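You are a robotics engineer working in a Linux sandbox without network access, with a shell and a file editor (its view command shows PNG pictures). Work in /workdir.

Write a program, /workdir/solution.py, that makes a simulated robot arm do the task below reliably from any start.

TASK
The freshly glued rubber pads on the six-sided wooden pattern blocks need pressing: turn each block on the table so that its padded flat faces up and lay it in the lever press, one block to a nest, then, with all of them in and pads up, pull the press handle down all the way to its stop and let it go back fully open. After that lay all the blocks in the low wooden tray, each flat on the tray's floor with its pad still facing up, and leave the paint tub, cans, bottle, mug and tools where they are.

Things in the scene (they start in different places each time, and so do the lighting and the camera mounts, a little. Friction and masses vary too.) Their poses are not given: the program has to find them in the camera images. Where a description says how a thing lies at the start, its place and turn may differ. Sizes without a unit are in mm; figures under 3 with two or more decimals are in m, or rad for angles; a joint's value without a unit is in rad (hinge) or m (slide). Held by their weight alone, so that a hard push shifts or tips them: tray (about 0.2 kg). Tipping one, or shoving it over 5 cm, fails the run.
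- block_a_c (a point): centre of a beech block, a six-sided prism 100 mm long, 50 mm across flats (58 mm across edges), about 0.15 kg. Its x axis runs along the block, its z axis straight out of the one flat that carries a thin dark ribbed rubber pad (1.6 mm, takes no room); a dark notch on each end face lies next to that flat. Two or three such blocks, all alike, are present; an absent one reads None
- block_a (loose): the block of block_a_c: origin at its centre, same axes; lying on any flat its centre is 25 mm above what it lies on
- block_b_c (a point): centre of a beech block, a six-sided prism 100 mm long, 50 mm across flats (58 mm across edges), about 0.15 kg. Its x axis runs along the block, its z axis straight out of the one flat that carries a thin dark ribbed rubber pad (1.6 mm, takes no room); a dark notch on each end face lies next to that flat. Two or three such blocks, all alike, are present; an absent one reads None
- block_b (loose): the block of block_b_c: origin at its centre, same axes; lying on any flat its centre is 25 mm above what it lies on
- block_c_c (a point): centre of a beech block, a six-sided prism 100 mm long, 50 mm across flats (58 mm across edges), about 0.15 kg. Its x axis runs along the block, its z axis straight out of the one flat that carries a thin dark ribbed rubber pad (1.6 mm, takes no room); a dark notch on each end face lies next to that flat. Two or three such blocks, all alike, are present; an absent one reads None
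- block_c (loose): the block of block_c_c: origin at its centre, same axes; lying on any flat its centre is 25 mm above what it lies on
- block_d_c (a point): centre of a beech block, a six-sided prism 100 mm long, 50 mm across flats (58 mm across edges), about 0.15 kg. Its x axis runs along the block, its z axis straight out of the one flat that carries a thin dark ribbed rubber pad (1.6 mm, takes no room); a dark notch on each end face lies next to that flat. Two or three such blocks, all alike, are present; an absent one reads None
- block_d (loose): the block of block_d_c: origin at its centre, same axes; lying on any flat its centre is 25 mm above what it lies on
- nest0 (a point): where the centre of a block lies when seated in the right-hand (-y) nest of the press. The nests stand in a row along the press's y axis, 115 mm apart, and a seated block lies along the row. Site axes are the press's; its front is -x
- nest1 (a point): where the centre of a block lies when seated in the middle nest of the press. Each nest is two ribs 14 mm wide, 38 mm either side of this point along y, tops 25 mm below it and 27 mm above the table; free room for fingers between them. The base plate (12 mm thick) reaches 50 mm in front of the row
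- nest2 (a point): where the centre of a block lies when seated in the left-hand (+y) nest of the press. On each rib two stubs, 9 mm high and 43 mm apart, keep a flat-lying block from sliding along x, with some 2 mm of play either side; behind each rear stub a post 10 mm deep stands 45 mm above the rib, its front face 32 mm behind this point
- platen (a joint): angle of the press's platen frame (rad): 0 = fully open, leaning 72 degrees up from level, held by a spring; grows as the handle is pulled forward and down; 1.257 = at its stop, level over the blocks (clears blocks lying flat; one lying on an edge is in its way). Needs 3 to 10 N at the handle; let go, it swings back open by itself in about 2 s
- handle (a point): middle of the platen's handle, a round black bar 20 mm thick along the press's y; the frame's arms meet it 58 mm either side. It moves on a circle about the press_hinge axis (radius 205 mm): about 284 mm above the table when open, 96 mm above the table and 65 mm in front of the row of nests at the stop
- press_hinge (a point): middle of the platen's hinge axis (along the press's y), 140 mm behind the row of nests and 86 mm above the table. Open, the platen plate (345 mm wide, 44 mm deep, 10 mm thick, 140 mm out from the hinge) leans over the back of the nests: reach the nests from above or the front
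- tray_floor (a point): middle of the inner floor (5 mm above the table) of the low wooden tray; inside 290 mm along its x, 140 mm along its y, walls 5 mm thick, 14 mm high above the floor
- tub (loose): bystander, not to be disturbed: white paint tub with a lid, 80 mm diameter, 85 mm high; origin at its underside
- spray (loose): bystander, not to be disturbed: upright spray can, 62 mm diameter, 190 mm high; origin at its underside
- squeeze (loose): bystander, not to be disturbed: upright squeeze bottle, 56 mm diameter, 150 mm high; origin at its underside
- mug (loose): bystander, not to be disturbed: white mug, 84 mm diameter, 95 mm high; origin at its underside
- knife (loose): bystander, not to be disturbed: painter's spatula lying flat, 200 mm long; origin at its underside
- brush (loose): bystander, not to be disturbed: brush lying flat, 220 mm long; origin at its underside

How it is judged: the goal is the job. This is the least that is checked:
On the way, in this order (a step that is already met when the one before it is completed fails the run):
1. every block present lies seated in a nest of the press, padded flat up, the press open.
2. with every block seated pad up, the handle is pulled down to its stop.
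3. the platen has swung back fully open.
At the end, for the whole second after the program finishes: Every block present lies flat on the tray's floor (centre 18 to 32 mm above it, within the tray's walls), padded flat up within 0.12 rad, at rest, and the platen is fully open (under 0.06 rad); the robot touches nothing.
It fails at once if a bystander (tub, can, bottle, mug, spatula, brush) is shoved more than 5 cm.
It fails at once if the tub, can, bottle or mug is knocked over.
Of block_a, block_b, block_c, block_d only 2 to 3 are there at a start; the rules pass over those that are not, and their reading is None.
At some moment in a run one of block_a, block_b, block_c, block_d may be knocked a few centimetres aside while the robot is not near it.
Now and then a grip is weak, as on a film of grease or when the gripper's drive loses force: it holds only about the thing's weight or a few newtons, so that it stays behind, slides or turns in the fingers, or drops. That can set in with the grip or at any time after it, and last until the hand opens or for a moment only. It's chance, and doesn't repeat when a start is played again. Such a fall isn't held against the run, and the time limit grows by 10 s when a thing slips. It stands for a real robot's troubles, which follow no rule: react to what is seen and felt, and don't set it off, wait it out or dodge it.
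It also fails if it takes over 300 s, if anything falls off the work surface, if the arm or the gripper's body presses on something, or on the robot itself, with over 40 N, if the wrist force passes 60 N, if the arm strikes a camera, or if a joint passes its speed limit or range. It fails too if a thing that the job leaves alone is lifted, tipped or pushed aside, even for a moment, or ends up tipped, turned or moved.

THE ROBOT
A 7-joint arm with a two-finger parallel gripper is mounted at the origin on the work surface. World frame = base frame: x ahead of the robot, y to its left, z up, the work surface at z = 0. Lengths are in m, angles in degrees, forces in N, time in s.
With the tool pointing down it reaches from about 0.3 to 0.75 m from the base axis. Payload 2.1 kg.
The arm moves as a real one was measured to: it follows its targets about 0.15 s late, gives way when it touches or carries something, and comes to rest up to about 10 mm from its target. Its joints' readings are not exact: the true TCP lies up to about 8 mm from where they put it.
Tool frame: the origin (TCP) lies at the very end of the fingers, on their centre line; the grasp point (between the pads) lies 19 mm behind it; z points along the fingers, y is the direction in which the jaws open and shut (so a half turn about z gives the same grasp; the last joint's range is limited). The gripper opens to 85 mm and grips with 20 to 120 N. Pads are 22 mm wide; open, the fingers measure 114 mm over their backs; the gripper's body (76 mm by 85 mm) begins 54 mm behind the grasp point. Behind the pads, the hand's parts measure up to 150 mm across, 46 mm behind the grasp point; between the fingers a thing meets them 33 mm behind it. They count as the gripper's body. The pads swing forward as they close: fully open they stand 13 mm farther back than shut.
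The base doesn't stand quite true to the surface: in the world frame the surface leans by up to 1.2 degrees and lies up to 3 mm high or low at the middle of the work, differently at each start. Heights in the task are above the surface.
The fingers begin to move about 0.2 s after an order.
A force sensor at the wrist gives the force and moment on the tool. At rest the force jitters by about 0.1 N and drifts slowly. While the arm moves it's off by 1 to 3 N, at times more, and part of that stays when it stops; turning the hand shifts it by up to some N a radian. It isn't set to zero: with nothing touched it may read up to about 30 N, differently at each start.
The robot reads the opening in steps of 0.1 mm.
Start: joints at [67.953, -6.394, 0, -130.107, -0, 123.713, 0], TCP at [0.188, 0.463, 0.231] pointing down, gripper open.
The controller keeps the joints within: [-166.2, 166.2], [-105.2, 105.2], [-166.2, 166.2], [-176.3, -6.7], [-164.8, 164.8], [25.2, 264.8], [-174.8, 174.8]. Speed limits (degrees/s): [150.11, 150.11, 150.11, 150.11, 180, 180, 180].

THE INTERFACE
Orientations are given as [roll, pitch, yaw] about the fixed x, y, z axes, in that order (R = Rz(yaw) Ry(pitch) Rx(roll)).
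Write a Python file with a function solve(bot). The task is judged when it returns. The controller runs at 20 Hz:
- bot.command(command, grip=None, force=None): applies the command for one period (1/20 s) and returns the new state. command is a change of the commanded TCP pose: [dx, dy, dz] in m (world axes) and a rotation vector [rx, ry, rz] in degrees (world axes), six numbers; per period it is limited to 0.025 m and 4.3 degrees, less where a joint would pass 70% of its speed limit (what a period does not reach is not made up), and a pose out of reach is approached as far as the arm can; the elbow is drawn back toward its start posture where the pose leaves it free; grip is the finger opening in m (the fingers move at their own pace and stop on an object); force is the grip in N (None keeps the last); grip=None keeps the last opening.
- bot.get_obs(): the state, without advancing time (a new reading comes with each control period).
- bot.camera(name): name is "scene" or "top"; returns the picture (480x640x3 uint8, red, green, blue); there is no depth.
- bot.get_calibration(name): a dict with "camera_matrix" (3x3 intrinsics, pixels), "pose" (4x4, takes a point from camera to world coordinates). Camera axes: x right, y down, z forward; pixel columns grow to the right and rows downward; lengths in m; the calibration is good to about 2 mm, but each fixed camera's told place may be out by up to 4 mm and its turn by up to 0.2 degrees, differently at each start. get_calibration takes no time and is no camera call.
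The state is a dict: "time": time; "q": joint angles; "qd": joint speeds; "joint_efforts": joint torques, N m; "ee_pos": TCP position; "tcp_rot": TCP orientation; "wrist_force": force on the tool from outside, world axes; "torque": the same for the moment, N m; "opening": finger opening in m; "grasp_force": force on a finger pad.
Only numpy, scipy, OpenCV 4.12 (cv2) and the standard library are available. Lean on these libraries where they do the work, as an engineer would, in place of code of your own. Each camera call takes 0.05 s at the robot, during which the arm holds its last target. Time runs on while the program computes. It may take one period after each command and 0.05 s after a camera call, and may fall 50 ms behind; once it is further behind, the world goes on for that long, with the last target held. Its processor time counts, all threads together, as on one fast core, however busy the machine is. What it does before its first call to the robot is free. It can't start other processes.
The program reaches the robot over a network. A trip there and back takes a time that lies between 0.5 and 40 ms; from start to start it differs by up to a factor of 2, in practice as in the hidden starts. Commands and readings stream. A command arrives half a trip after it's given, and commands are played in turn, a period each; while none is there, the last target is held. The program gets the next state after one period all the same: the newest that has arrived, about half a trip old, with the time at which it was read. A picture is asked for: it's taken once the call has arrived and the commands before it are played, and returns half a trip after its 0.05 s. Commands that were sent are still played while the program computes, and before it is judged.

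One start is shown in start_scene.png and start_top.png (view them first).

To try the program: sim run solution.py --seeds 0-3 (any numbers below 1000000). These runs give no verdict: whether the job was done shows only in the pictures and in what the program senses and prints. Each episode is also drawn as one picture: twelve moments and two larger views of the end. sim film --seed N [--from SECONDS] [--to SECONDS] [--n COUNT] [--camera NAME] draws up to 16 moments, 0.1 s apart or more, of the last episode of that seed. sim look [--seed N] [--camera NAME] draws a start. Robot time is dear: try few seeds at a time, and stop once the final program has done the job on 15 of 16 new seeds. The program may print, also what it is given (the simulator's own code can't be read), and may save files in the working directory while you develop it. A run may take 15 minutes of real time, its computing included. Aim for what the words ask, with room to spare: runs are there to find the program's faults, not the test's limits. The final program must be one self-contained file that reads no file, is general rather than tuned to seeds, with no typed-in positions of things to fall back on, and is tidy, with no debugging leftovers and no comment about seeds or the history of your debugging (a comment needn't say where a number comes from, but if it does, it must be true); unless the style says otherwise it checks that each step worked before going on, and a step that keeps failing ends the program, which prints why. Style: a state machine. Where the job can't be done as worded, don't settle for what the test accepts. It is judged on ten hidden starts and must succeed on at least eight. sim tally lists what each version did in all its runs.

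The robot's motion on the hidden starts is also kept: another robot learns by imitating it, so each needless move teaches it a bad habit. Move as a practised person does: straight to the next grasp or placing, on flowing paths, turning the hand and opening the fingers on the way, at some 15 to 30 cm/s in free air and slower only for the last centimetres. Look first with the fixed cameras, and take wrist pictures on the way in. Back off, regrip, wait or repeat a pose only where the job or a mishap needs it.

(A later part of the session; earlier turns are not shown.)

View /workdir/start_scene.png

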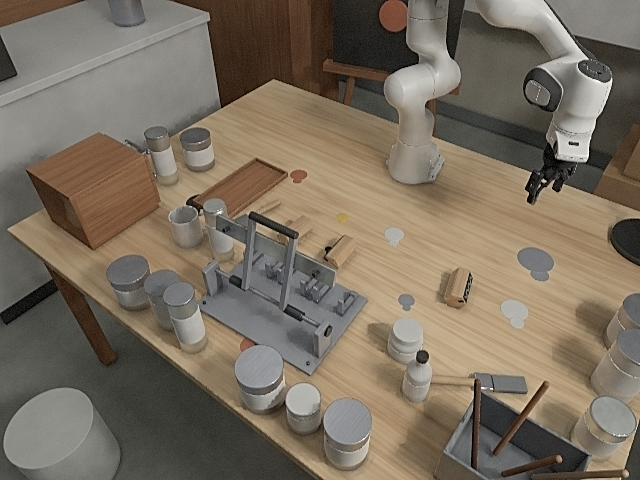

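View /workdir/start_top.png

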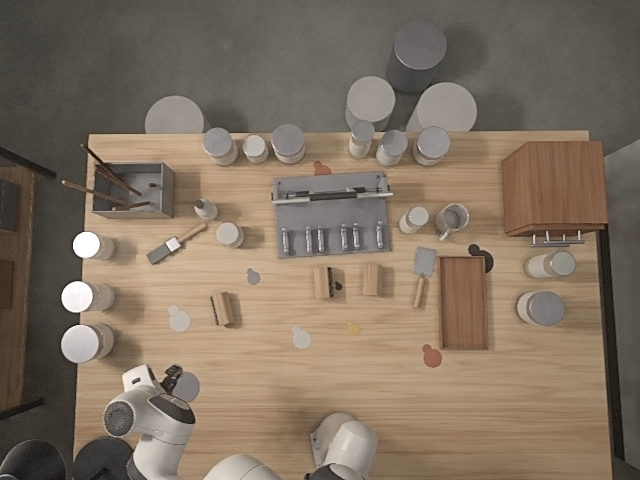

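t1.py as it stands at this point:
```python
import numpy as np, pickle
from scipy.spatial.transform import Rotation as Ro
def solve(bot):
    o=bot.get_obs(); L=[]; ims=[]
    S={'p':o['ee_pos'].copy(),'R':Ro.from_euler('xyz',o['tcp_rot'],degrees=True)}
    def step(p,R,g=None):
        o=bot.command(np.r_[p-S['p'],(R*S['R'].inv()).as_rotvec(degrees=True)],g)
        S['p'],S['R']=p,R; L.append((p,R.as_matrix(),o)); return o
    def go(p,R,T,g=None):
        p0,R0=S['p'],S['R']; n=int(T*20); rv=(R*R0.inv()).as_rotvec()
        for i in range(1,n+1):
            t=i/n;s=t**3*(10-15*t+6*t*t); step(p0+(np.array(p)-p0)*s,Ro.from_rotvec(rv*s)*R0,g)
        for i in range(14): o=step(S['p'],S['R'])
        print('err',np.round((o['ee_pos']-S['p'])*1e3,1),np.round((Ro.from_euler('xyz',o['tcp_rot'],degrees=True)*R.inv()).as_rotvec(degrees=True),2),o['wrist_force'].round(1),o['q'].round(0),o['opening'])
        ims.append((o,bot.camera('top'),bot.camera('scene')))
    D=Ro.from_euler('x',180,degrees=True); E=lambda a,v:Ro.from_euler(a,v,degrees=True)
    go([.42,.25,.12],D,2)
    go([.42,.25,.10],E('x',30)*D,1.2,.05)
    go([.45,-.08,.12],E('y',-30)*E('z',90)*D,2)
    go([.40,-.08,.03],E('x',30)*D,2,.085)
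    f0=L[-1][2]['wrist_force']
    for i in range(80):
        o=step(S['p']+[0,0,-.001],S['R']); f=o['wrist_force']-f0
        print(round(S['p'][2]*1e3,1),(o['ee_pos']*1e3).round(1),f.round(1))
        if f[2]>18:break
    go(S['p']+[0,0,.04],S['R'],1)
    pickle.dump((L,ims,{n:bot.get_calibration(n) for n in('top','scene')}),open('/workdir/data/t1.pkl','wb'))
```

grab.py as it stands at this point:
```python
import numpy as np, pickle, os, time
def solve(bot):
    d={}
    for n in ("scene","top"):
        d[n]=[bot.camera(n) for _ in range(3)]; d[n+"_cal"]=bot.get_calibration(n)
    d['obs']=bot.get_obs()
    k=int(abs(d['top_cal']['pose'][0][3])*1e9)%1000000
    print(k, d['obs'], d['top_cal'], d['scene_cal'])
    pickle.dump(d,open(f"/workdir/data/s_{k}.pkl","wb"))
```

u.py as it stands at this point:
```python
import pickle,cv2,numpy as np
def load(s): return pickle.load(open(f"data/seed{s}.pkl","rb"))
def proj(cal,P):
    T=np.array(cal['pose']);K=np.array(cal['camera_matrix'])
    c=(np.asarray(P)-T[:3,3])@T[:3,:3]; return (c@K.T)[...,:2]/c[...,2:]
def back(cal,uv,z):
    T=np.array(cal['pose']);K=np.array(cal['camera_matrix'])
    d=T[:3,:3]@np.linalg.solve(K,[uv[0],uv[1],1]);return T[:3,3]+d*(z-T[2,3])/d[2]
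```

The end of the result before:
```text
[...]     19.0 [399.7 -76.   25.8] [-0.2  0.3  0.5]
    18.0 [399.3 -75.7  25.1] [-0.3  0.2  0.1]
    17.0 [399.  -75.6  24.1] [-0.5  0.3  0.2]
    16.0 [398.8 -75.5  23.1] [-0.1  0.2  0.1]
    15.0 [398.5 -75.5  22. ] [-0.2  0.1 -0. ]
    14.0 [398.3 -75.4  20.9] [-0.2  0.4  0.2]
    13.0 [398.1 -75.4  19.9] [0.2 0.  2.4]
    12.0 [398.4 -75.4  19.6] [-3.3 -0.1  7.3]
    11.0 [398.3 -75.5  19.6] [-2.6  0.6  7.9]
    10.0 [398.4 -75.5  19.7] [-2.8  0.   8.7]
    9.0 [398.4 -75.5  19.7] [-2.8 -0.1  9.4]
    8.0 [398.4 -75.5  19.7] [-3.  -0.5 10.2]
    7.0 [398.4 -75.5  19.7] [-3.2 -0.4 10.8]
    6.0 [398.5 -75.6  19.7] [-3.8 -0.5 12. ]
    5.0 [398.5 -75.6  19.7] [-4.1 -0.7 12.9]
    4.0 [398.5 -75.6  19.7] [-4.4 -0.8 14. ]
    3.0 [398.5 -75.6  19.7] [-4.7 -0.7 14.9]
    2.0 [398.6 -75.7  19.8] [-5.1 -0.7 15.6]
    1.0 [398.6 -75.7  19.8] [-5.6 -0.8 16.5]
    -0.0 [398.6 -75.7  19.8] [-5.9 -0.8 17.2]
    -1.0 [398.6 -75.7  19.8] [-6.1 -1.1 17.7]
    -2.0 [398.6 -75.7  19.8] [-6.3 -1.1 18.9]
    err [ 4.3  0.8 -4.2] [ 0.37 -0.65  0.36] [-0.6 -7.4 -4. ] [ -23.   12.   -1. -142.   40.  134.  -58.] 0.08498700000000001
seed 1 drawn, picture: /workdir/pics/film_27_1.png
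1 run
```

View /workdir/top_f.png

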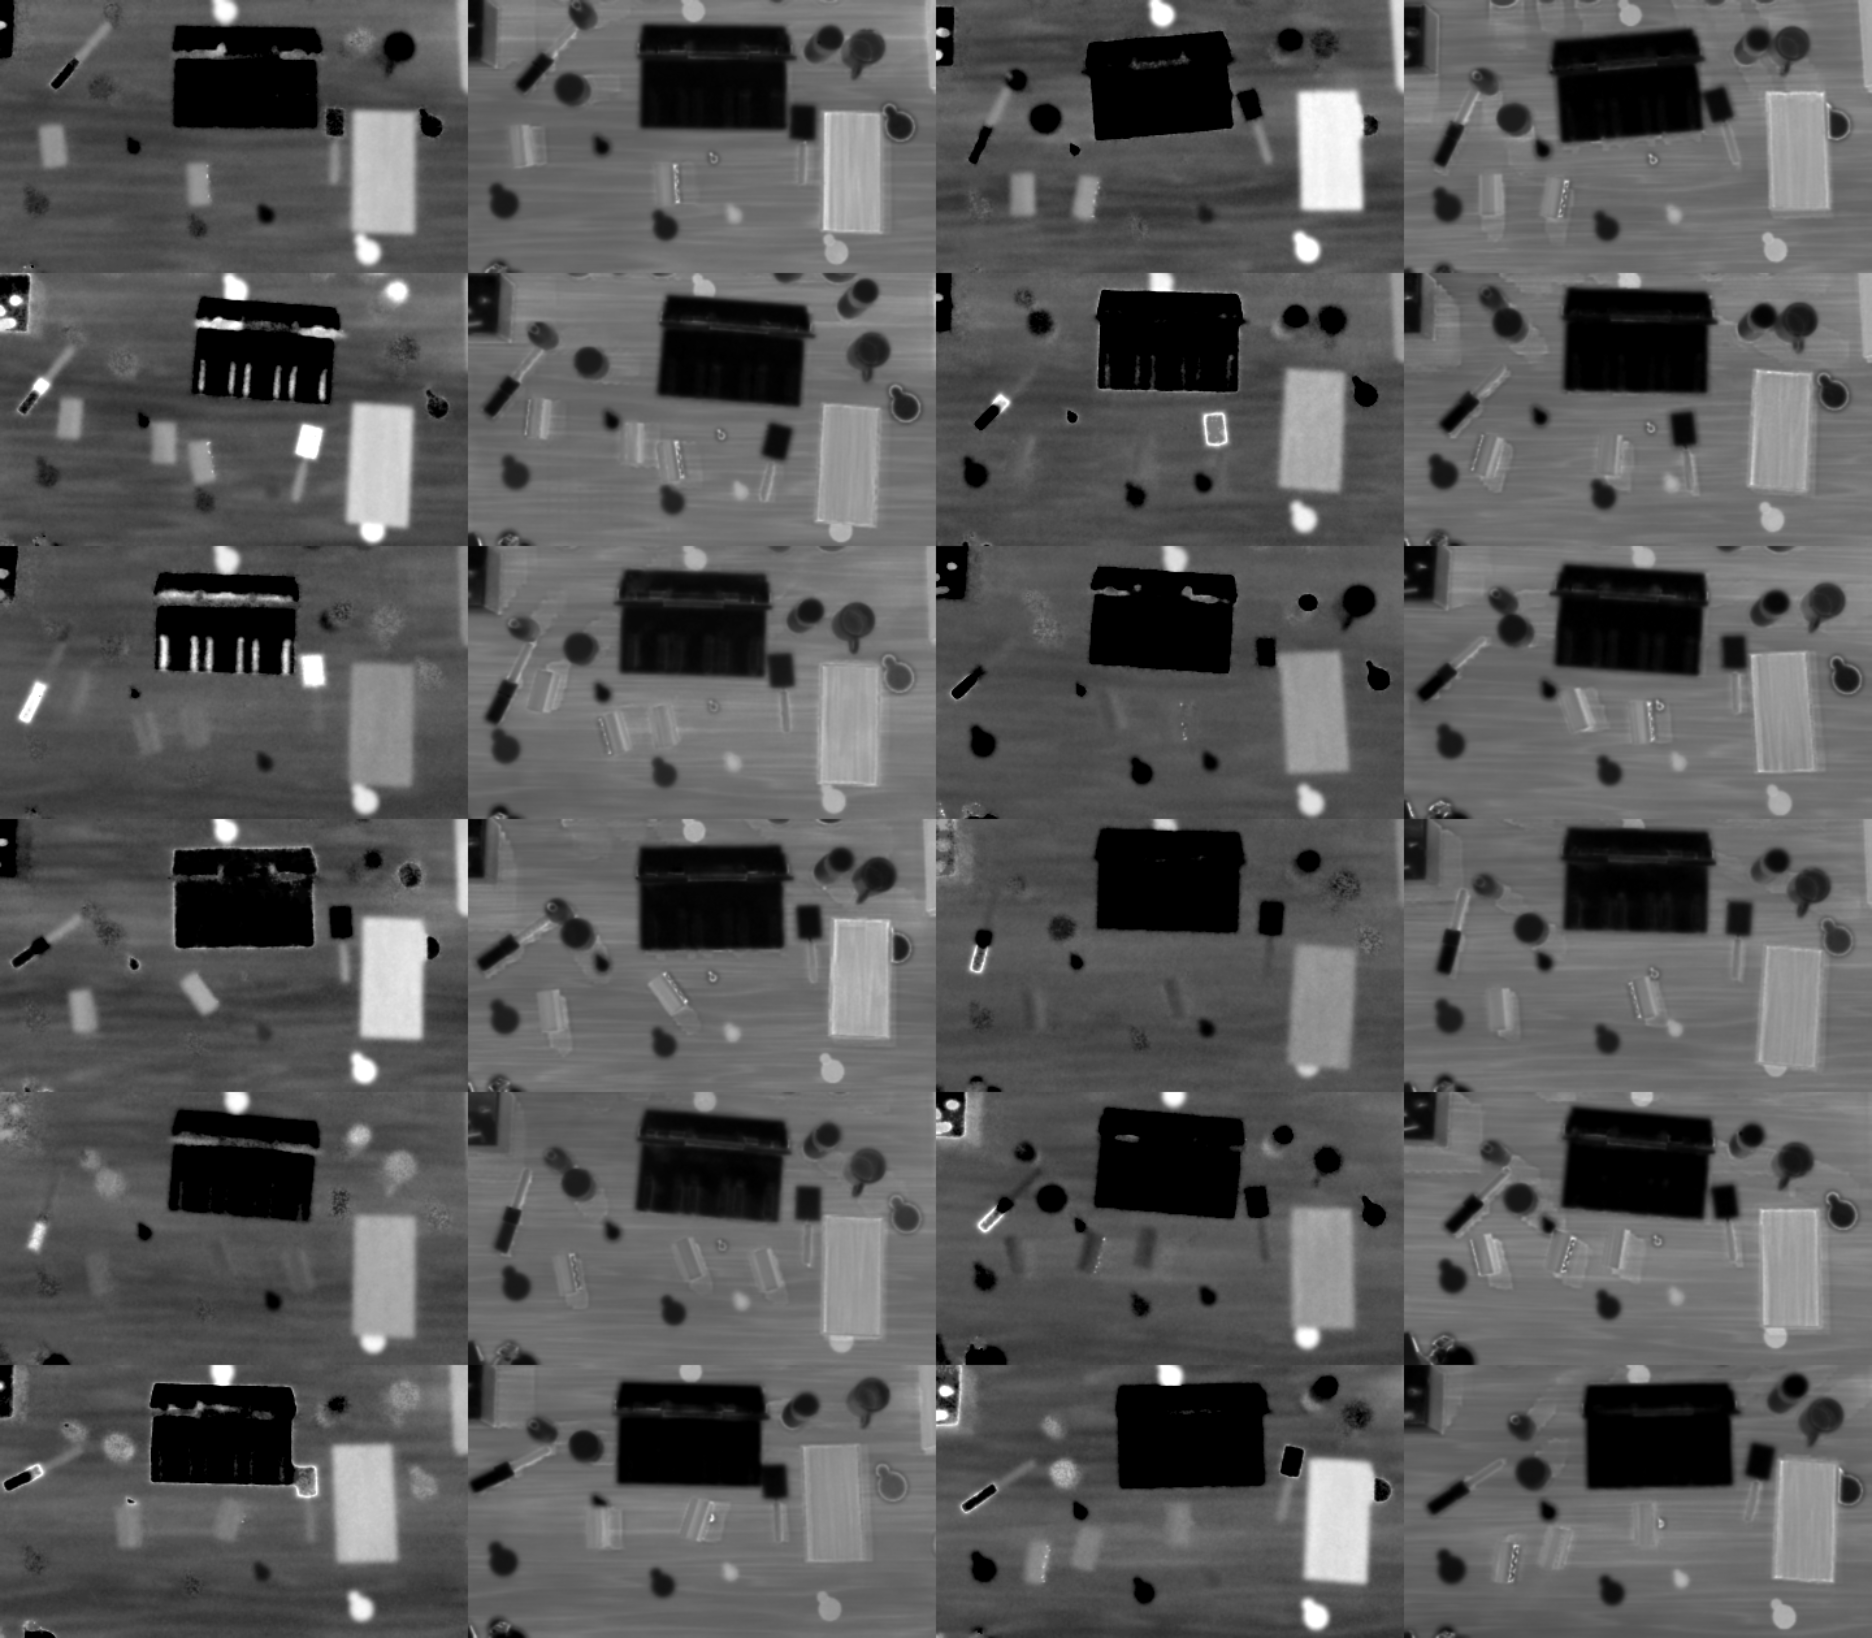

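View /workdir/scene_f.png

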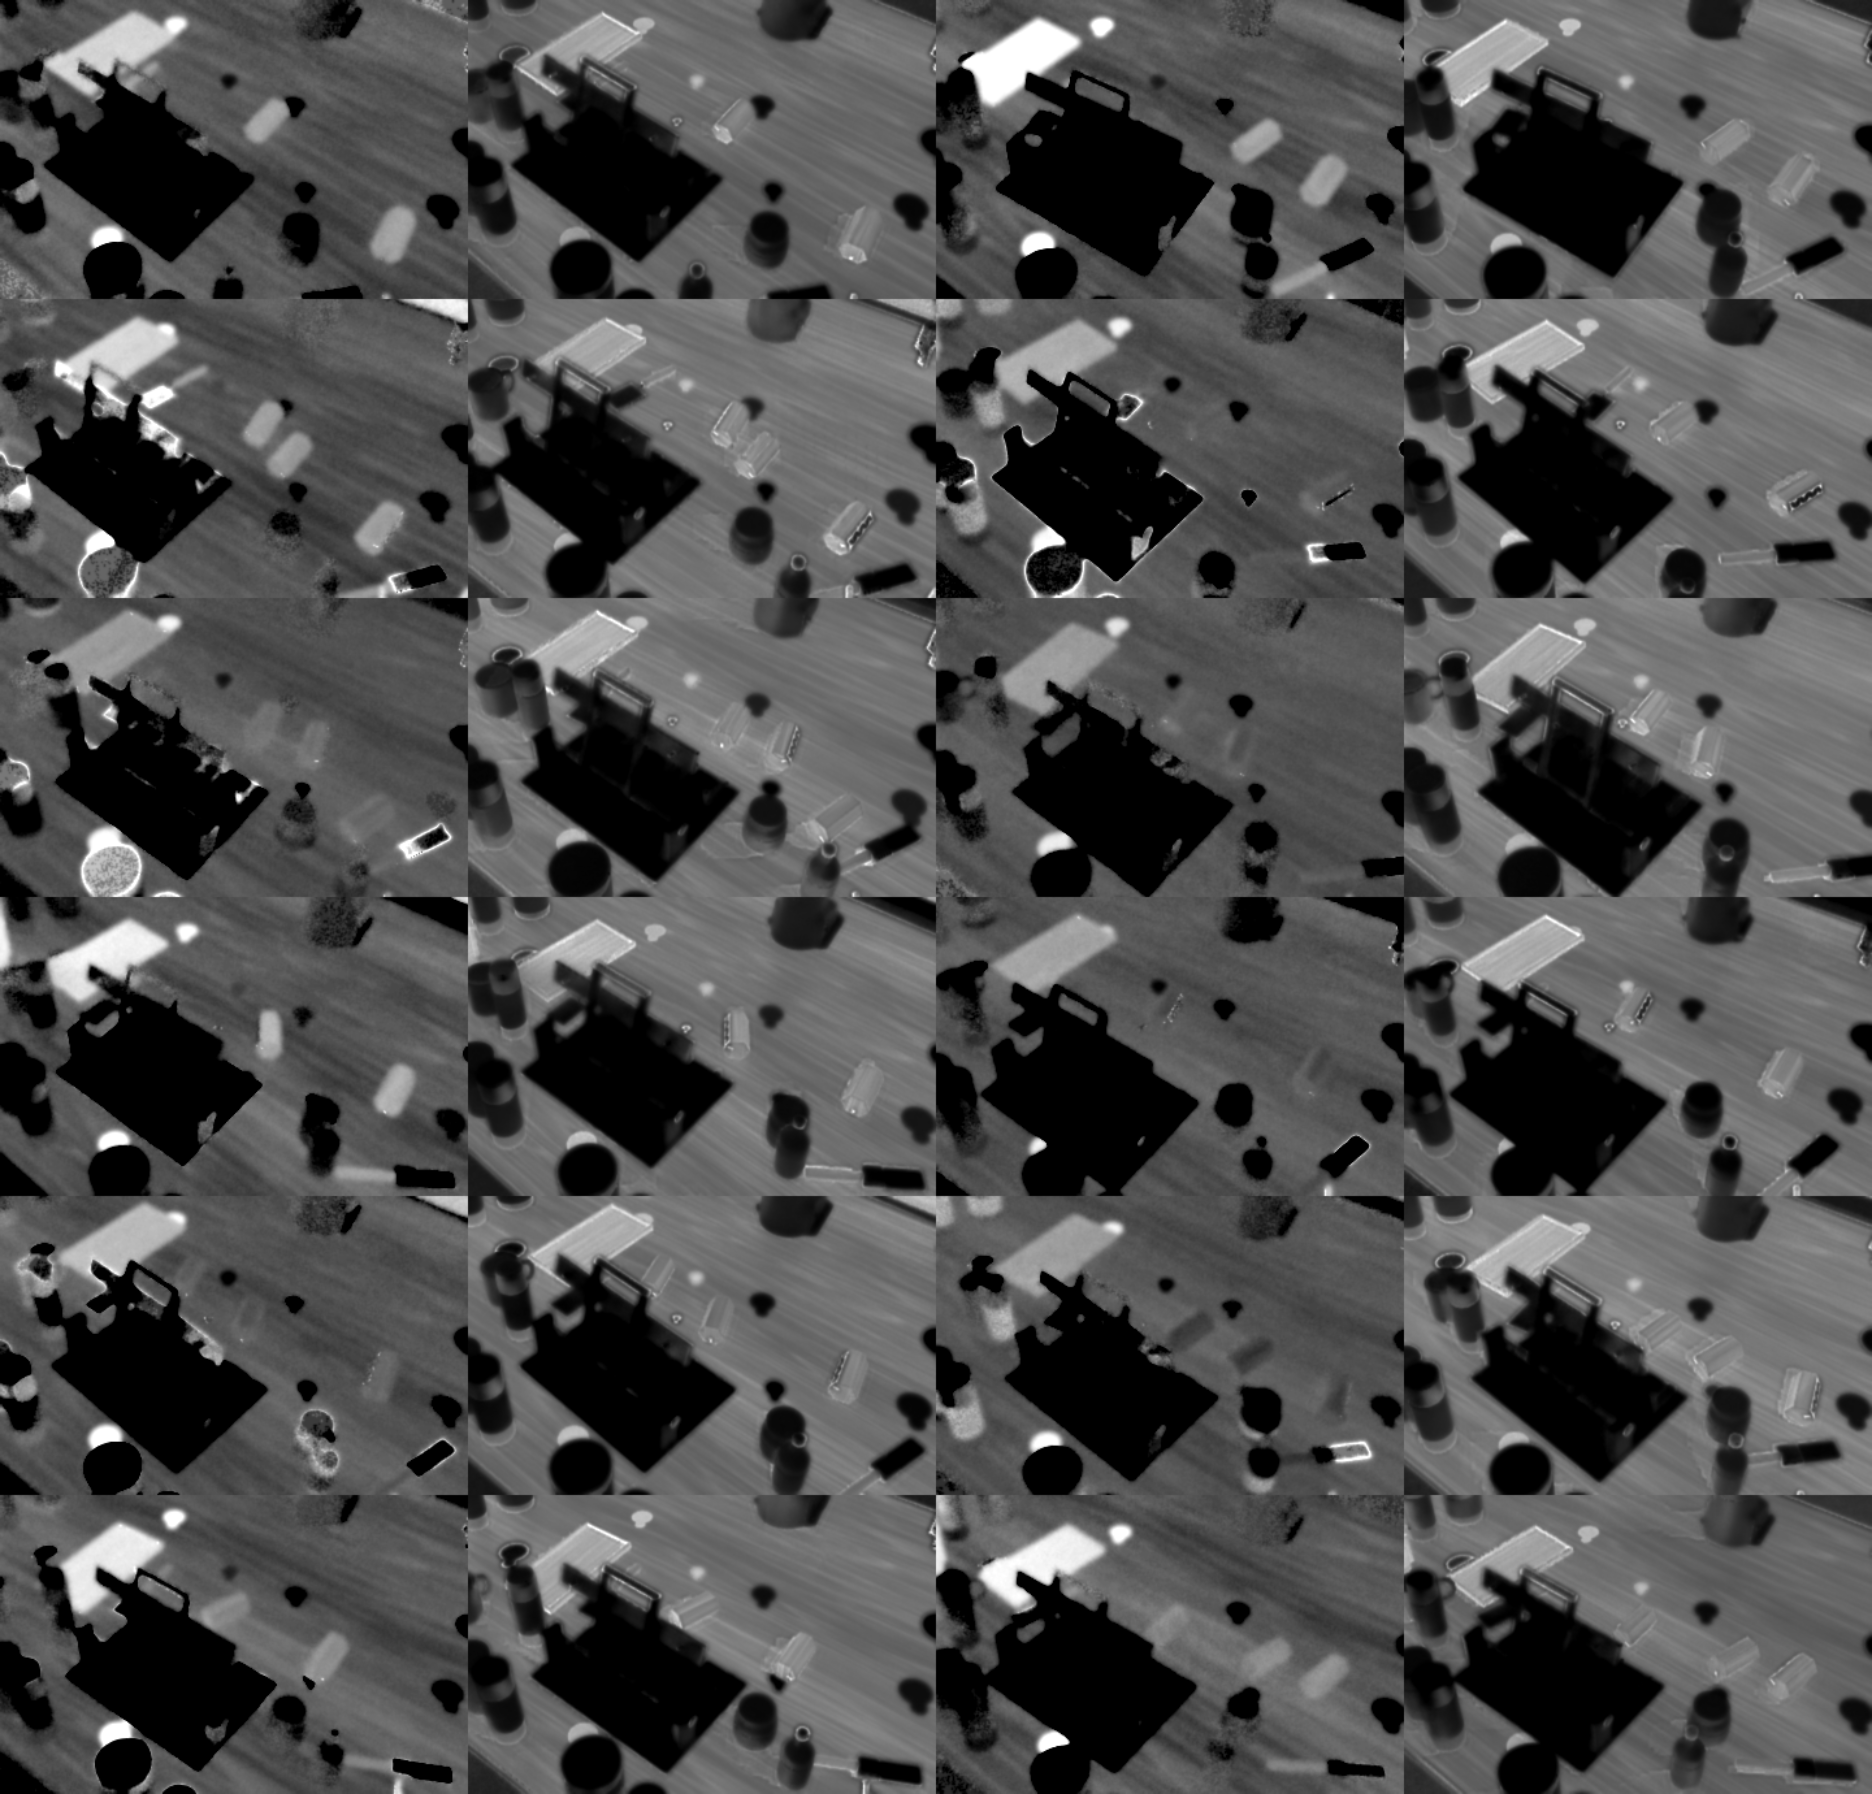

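```bash
cd /workdir; python3 - <<'E'
from u import *
from scipy.spatial.transform import Rotation as Ro
L,ims,cal=pickle.load(open('data/t1.pkl','rb'))
rows=[]
for k,n in ((1,'top'),(2,'scene')):
    r=[]
    for it in ims[:4]:
        uv=proj(cal[n],it[0]['ee_pos'])
        c=cv2.getRectSubPix(it[k][...,::-1].copy(),(121,121),tuple(map(float,np.round(uv))))
        c=cv2.resize(c,None,fx=4,fy=4,interpolation=cv2.INTER_CUBIC); cv2.circle(c,(242,242),3,(0,0,255),-1); r.append(c)
    rows.append(np.hstack(r))
cv2.imwrite('a.png',np.vstack(rows))
for p,R,o in L[:150:2]:
    print(round(o['time'],3),(p*1e3).round(1),((o['ee_pos']-p)*1e3).round(1),(Ro.from_euler('xyz',o['tcp_rot'],degrees=True)*Ro.from_matrix(R).inv()).as_rotvec(degrees=True).round(1),o['wrist_force'].round(1),round(o['opening'],4))
E
sim run grab.py --seeds 24-79 > grab.log; python3 - <<'E'
import re,os
t=open('grab.log').read()
for s,k in re.findall(r"seed (\d+): ran.*?printed:\s+(\d+) ",t,re.S):
    os.rename(f"data/s_{k}.pkl",f"data/seed{s}.pkl")
E
```

View /workdir/a.png

```text
0.05 [187.6 463.1 231.2] [-0.  0.  0.] [ 0. -0.  0.] [ 1.1 -6.9 -3.1] 0.0854
0.15 [188.4 462.3 230.8] [-0.9  0.8  0.4] [-0.   0.   0.3] [ 1.1 -6.9 -3.1] 0.0854
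0.25 [191.3 459.7 229.4] [-3.7  3.4  1.7] [-0.   0.   1.1] [ 1.  -6.7 -3.3] 0.0854
0.35 [197.  454.5 226.7] [-8.2  7.4  3.7] [-0.1  0.1  2.6] [ 0.4 -6.4 -2.6] 0.0854
0.45 [205.9 446.3 222.5] [-13.1  11.5   5.7] [-0.3  0.2  4.4] [ 0.  -6.3 -2.8] 0.0854
0.55 [218.1 435.1 216.6] [-17.6  15.    7.3] [-0.8  0.5  6.1] [ 0.7 -5.3 -2.3] 0.0854
0.65 [233.5 421.  209.2] [-21.8  18.5   8.9] [-1.2  0.9  7.8] [ 0.5 -6.3 -3.8] 0.0854
0.75 [251.5 404.5 200.6] [-25.1  22.3  10. ] [-1.4  1.3  9.3] [ 0.8 -6.  -4.5] 0.0854
0.85 [271.6 386.1 191. ] [-27.8  25.3  10.7] [-1.4  1.5 10.5] [-0.2 -6.9 -3.6] 0.0854
0.95 [292.9 366.5 180.8] [-29.7  26.8  11.4] [-1.2  1.7 11.3] [ 0.7 -6.6 -3.2] 0.0854
1.05 [314.7 346.6 170.4] [-30.7  26.4  12.6] [-1.1  1.8 11.8] [-0.6 -7.  -2.1] 0.0854
1.15 [336.  327.  160.2] [-31.5  24.4  14.3] [-0.8  1.7 11.9] [-0.8 -7.9 -4.6] 0.0854
1.25 [356.  308.7 150.6] [-31.4  21.7  15.9] [-0.4  1.6 11.5] [ 0.3 -7.2 -2.9] 0.0854
1.35 [374.  292.1 142. ] [-30.   18.6  15.9] [-0.2  1.4 10.7] [ 0.1 -7.4 -2.5] 0.0854
1.45 [389.4 278.1 134.6] [-26.9  15.   14.4] [-0.2  1.2  9.6] [ 1.7 -6.5 -3.4] 0.0854
1.55 [401.7 266.8 128.8] [-23.4  10.3  11.1] [-0.3  1.   8.3] [-0.  -6.9 -3.2] 0.0854
1.65 [410.6 258.6 124.5] [-19.5   5.4   7.8] [-0.5  0.8  6.8] [-0.7 -6.4 -3.8] 0.0854
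1.75 [416.3 253.4 121.8] [-14.8   1.2   5.5] [-0.6  0.6  5.3] [-0.4 -7.2 -3.8] 0.0854
1.85 [419.1 250.8 120.4] [-10.3  -2.1   3.7] [-0.8  0.5  3.8] [ 0.2 -7.  -2. ] 0.0854
1.95 [420. 250. 120.] [-6.7 -4.7  2.1] [-0.9  0.5  2.6] [ 0.3 -6.8 -3.5] 0.0854
2.05 [420. 250. 120.] [-4.7 -6.   1.4] [-0.9  0.5  1.8] [-0.4 -6.9 -3.1] 0.0854
2.15 [420. 250. 120.] [-4.3 -6.   1.3] [-0.9  0.5  1.4] [-0.6 -6.8 -3.2] 0.0854
2.25 [420. 250. 120.] [-4.5 -5.3  1.4] [-0.9  0.5  1.3] [-0.4 -6.8 -3.2] 0.0854
2.35 [420. 250. 120.] [-4.7 -5.   1.4] [-0.9  0.5  1.2] [-0.6 -6.8 -3.1] 0.0854
2.45 [420. 250. 120.] [-4.7 -5.   1.4] [-0.9  0.5  1.2] [-0.6 -6.9 -3.1] 0.0854
2.55 [420. 250. 120.] [-4.6 -5.2  1.4] [-0.9  0.5  1.2] [-0.6 -6.9 -3.2] 0.0854
2.65 [420. 250. 120.] [-4.6 -5.2  1.4] [-0.9  0.5  1.2] [-0.6 -6.8 -3.1] 0.0854
2.85 [420. 250. 120.] [-4.6 -5.1  1.4] [-0.9  0.5  1.2] [-0.5 -6.8 -3.2] 0.0854
2.95 [420.  250.  119.7] [-4.6 -5.1  1.6] [-1.4  0.5  1.2] [-0.7 -6.8 -3.2] 0.0854
3.05 [420.  250.  118.7] [-4.4 -5.   2.7] [-2.7  0.5  1. ] [-0.8 -7.  -3.4] 0.0798
3.15 [420. 250. 117.] [-3.4 -4.1  4.6] [-4.7  0.5  0.4] [-0.5 -6.3 -2.6] 0.0662
3.25 [420.  250.  114.5] [-2.5 -3.1  5.4] [-6.7  0.7 -0.1] [-0.3 -5.7 -3.3] 0.0516
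3.35 [420.  250.  111.6] [-2.2 -3.2  4.4] [-8.1  1.1 -0.2] [-1.2 -6.9 -3.1] 0.05
3.45 [420.  250.  108.4] [-2.3 -3.8  2.8] [-8.8  1.5 -0.3] [-0.5 -6.6 -2.5] 0.05
3.55 [420.  250.  105.5] [-2.7 -4.4  1.6] [-8.6  1.8 -0.3] [-0.7 -6.9 -3.9] 0.05
3.65 [420. 250. 103.] [-3.6 -5.1  1.2] [-7.6  1.9 -0.2] [-0.3 -7.4 -4.5] 0.05
3.75 [420.  250.  101.3] [-3.8 -5.9  1.3] [-5.9  1.7 -0.3] [ 0.3 -7.6 -3.8] 0.05
3.85 [420.  250.  100.3] [-2.2 -7.1  0.5] [-4.2  1.  -0.5] [-0.5 -7.7 -4.4] 0.05
3.95 [420. 250. 100.] [-0.5 -7.4 -0.9] [-2.7  0.3 -0.6] [-1.3 -8.1 -5. ] 0.05
4.05 [420. 250. 100.] [ 0.1 -6.5 -2. ] [-1.8 -0.1 -0.5] [-0.6 -7.4 -4.1] 0.05
4.15 [420. 250. 100.] [-0.2 -4.9 -2. ] [-1.5 -0.2 -0.4] [-0.3 -7.5 -3.6] 0.05
4.25 [420. 250. 100.] [-0.7 -3.8 -2. ] [-1.4 -0.2 -0.3] [-0.7 -7.5 -4.2] 0.05
4.35 [420. 250. 100.] [-0.8 -3.6 -2. ] [-1.4 -0.2 -0.3] [-0.6 -7.2 -3.7] 0.05
4.45 [420. 250. 100.] [-0.8 -3.8 -2. ] [-1.4 -0.2 -0.3] [-0.7 -7.4 -4. ] 0.05
4.55 [420. 250. 100.] [-0.6 -3.9 -2. ] [-1.4 -0.2 -0.3] [-0.5 -7.4 -3.8] 0.05
4.65 [420. 250. 100.] [-0.7 -3.9 -2. ] [-1.4 -0.2 -0.3] [-0.6 -7.5 -3.9] 0.05
4.858 [420. 250. 100.] [-0.8 -3.7 -2. ] [-1.3 -0.2 -0.3] [-0.6 -7.3 -3.9] 0.05
4.958 [420.1 248.8 100.1] [-0.8 -2.5 -2.1] [-1.2 -0.  -0.6] [-0.7 -7.4 -3.9] 0.05
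5.058 [420.5 244.7 100.3] [-1.1  1.3 -2.3] [-0.6  0.5 -1.5] [-0.8 -7.2 -3.8] 0.05
5.158 [421.2 236.6 100.8] [-1.2  8.2 -2.8] [ 0.6  1.3 -3.2] [-0.7 -7.3 -3.7] 0.05
5.258 [422.4 224.  101.6] [-0.8 17.1 -3.9] [ 2.1  2.5 -5.3] [-0.9 -6.3 -4.9] 0.05
5.358 [423.9 206.6 102.6] [-0.1 25.8 -6.1] [ 3.4  3.9 -7.4] [-0.8 -7.8 -4.2] 0.05
5.458 [425.9 184.8 104. ] [ 1.3 34.7 -7.7] [ 4.7  5.3 -9.4] [-0.2 -6.8 -4.2] 0.05
5.558 [428.3 159.2 105.5] [ 2.  41.8 -8.5] [  5.9   6.8 -11.3] [ 1.6 -6.9 -3.4] 0.05
5.658 [430.8 130.7 107.2] [ 2.4 45.9 -8.8] [  6.8   7.8 -13. ] [ 1.  -7.2 -4.1] 0.05
5.758 [433.6 100.4 109.1] [ 2.2 48.1 -8.8] [  7.6   8.6 -14.5] [-0.3 -6.3 -4. ] 0.05
5.858 [436.4  69.6 110.9] [ 1.4 48.5 -8.9] [  8.2   9.3 -15.8] [ 0.7 -7.1 -3. ] 0.05
5.958 [439.2  39.3 112.8] [ 0.6 46.8 -8.9] [  8.7   9.7 -16.9] [-0.6 -7.3 -4.3] 0.05
6.058 [441.7  10.8 114.5] [-0.1 43.  -9. ] [  9.    9.9 -17.4] [ 1.  -8.  -1.7] 0.05
6.158 [444.1 -14.8 116. ] [-0.8 37.6 -9. ] [  8.9   9.7 -17.2] [ 1.7 -6.7 -3.6] 0.05
6.258 [446.1 -36.6 117.4] [-1.5 31.4 -9. ] [  8.4   9.  -16.1] [ 1.  -6.5 -1.7] 0.05
6.358 [447.6 -54.  118.4] [-2.4 24.6 -8.9] [  7.5   8.1 -14.5] [ 0.3 -6.  -3.4] 0.05
6.458 [448.8 -66.6 119.2] [-3.2 15.2 -8.5] [  6.3   7.  -12.6] [ 0.6 -7.4 -3.7] 0.05
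6.558 [449.5 -74.7 119.7] [-3.5  5.9 -7.6] [  4.9   5.9 -10.5] [ 0.  -6.8 -2.5] 0.05
6.658 [449.9 -78.8 119.9] [-2.9 -0.5 -6.9] [ 3.6  4.9 -8.4] [ 0.2 -7.8 -3. ] 0.05
6.758 [450. -80. 120.] [-2.2 -3.7 -6.6] [ 2.6  4.1 -6.5] [ 0.7 -7.1 -2.6] 0.05
6.858 [450. -80. 120.] [-1.5 -4.2 -6.7] [ 2.1  3.7 -5.3] [ 0.7 -6.3 -2.9] 0.05
6.958 [450. -80. 120.] [-1.  -3.  -6.7] [ 1.9  3.6 -4.6] [ 0.4 -6.2 -2.6] 0.05
7.058 [450. -80. 120.] [-0.6 -2.  -6.6] [ 1.8  3.5 -4.3] [ 0.9 -6.5 -2.9] 0.05
7.158 [450. -80. 120.] [-0.5 -1.7 -6.7] [ 1.8  3.5 -4.2] [ 0.8 -6.5 -2.8] 0.05
7.258 [450. -80. 120.] [-0.6 -1.9 -6.7] [ 1.7  3.5 -4.1] [ 0.7 -6.7 -2.8] 0.05
7.358 [450. -80. 120.] [-0.6 -2.  -6.7] [ 1.7  3.5 -4.1] [ 0.6 -6.7 -2.6] 0.05
7.458 [450. -80. 120.] [-0.6 -2.  -6.7] [ 1.7  3.5 -4. ] [ 0.8 -6.7 -2.6] 0.05
7.658 [450. -80. 120.] [-0.5 -1.9 -6.6] [ 1.7  3.5 -4. ] [ 0.6 -6.6 -2.6] 0.05
7.758 [449.8 -80.  119.7] [-0.4 -1.9 -6.3] [ 1.5  3.3 -3.7] [ 0.7 -6.7 -2.8] 0.05
```

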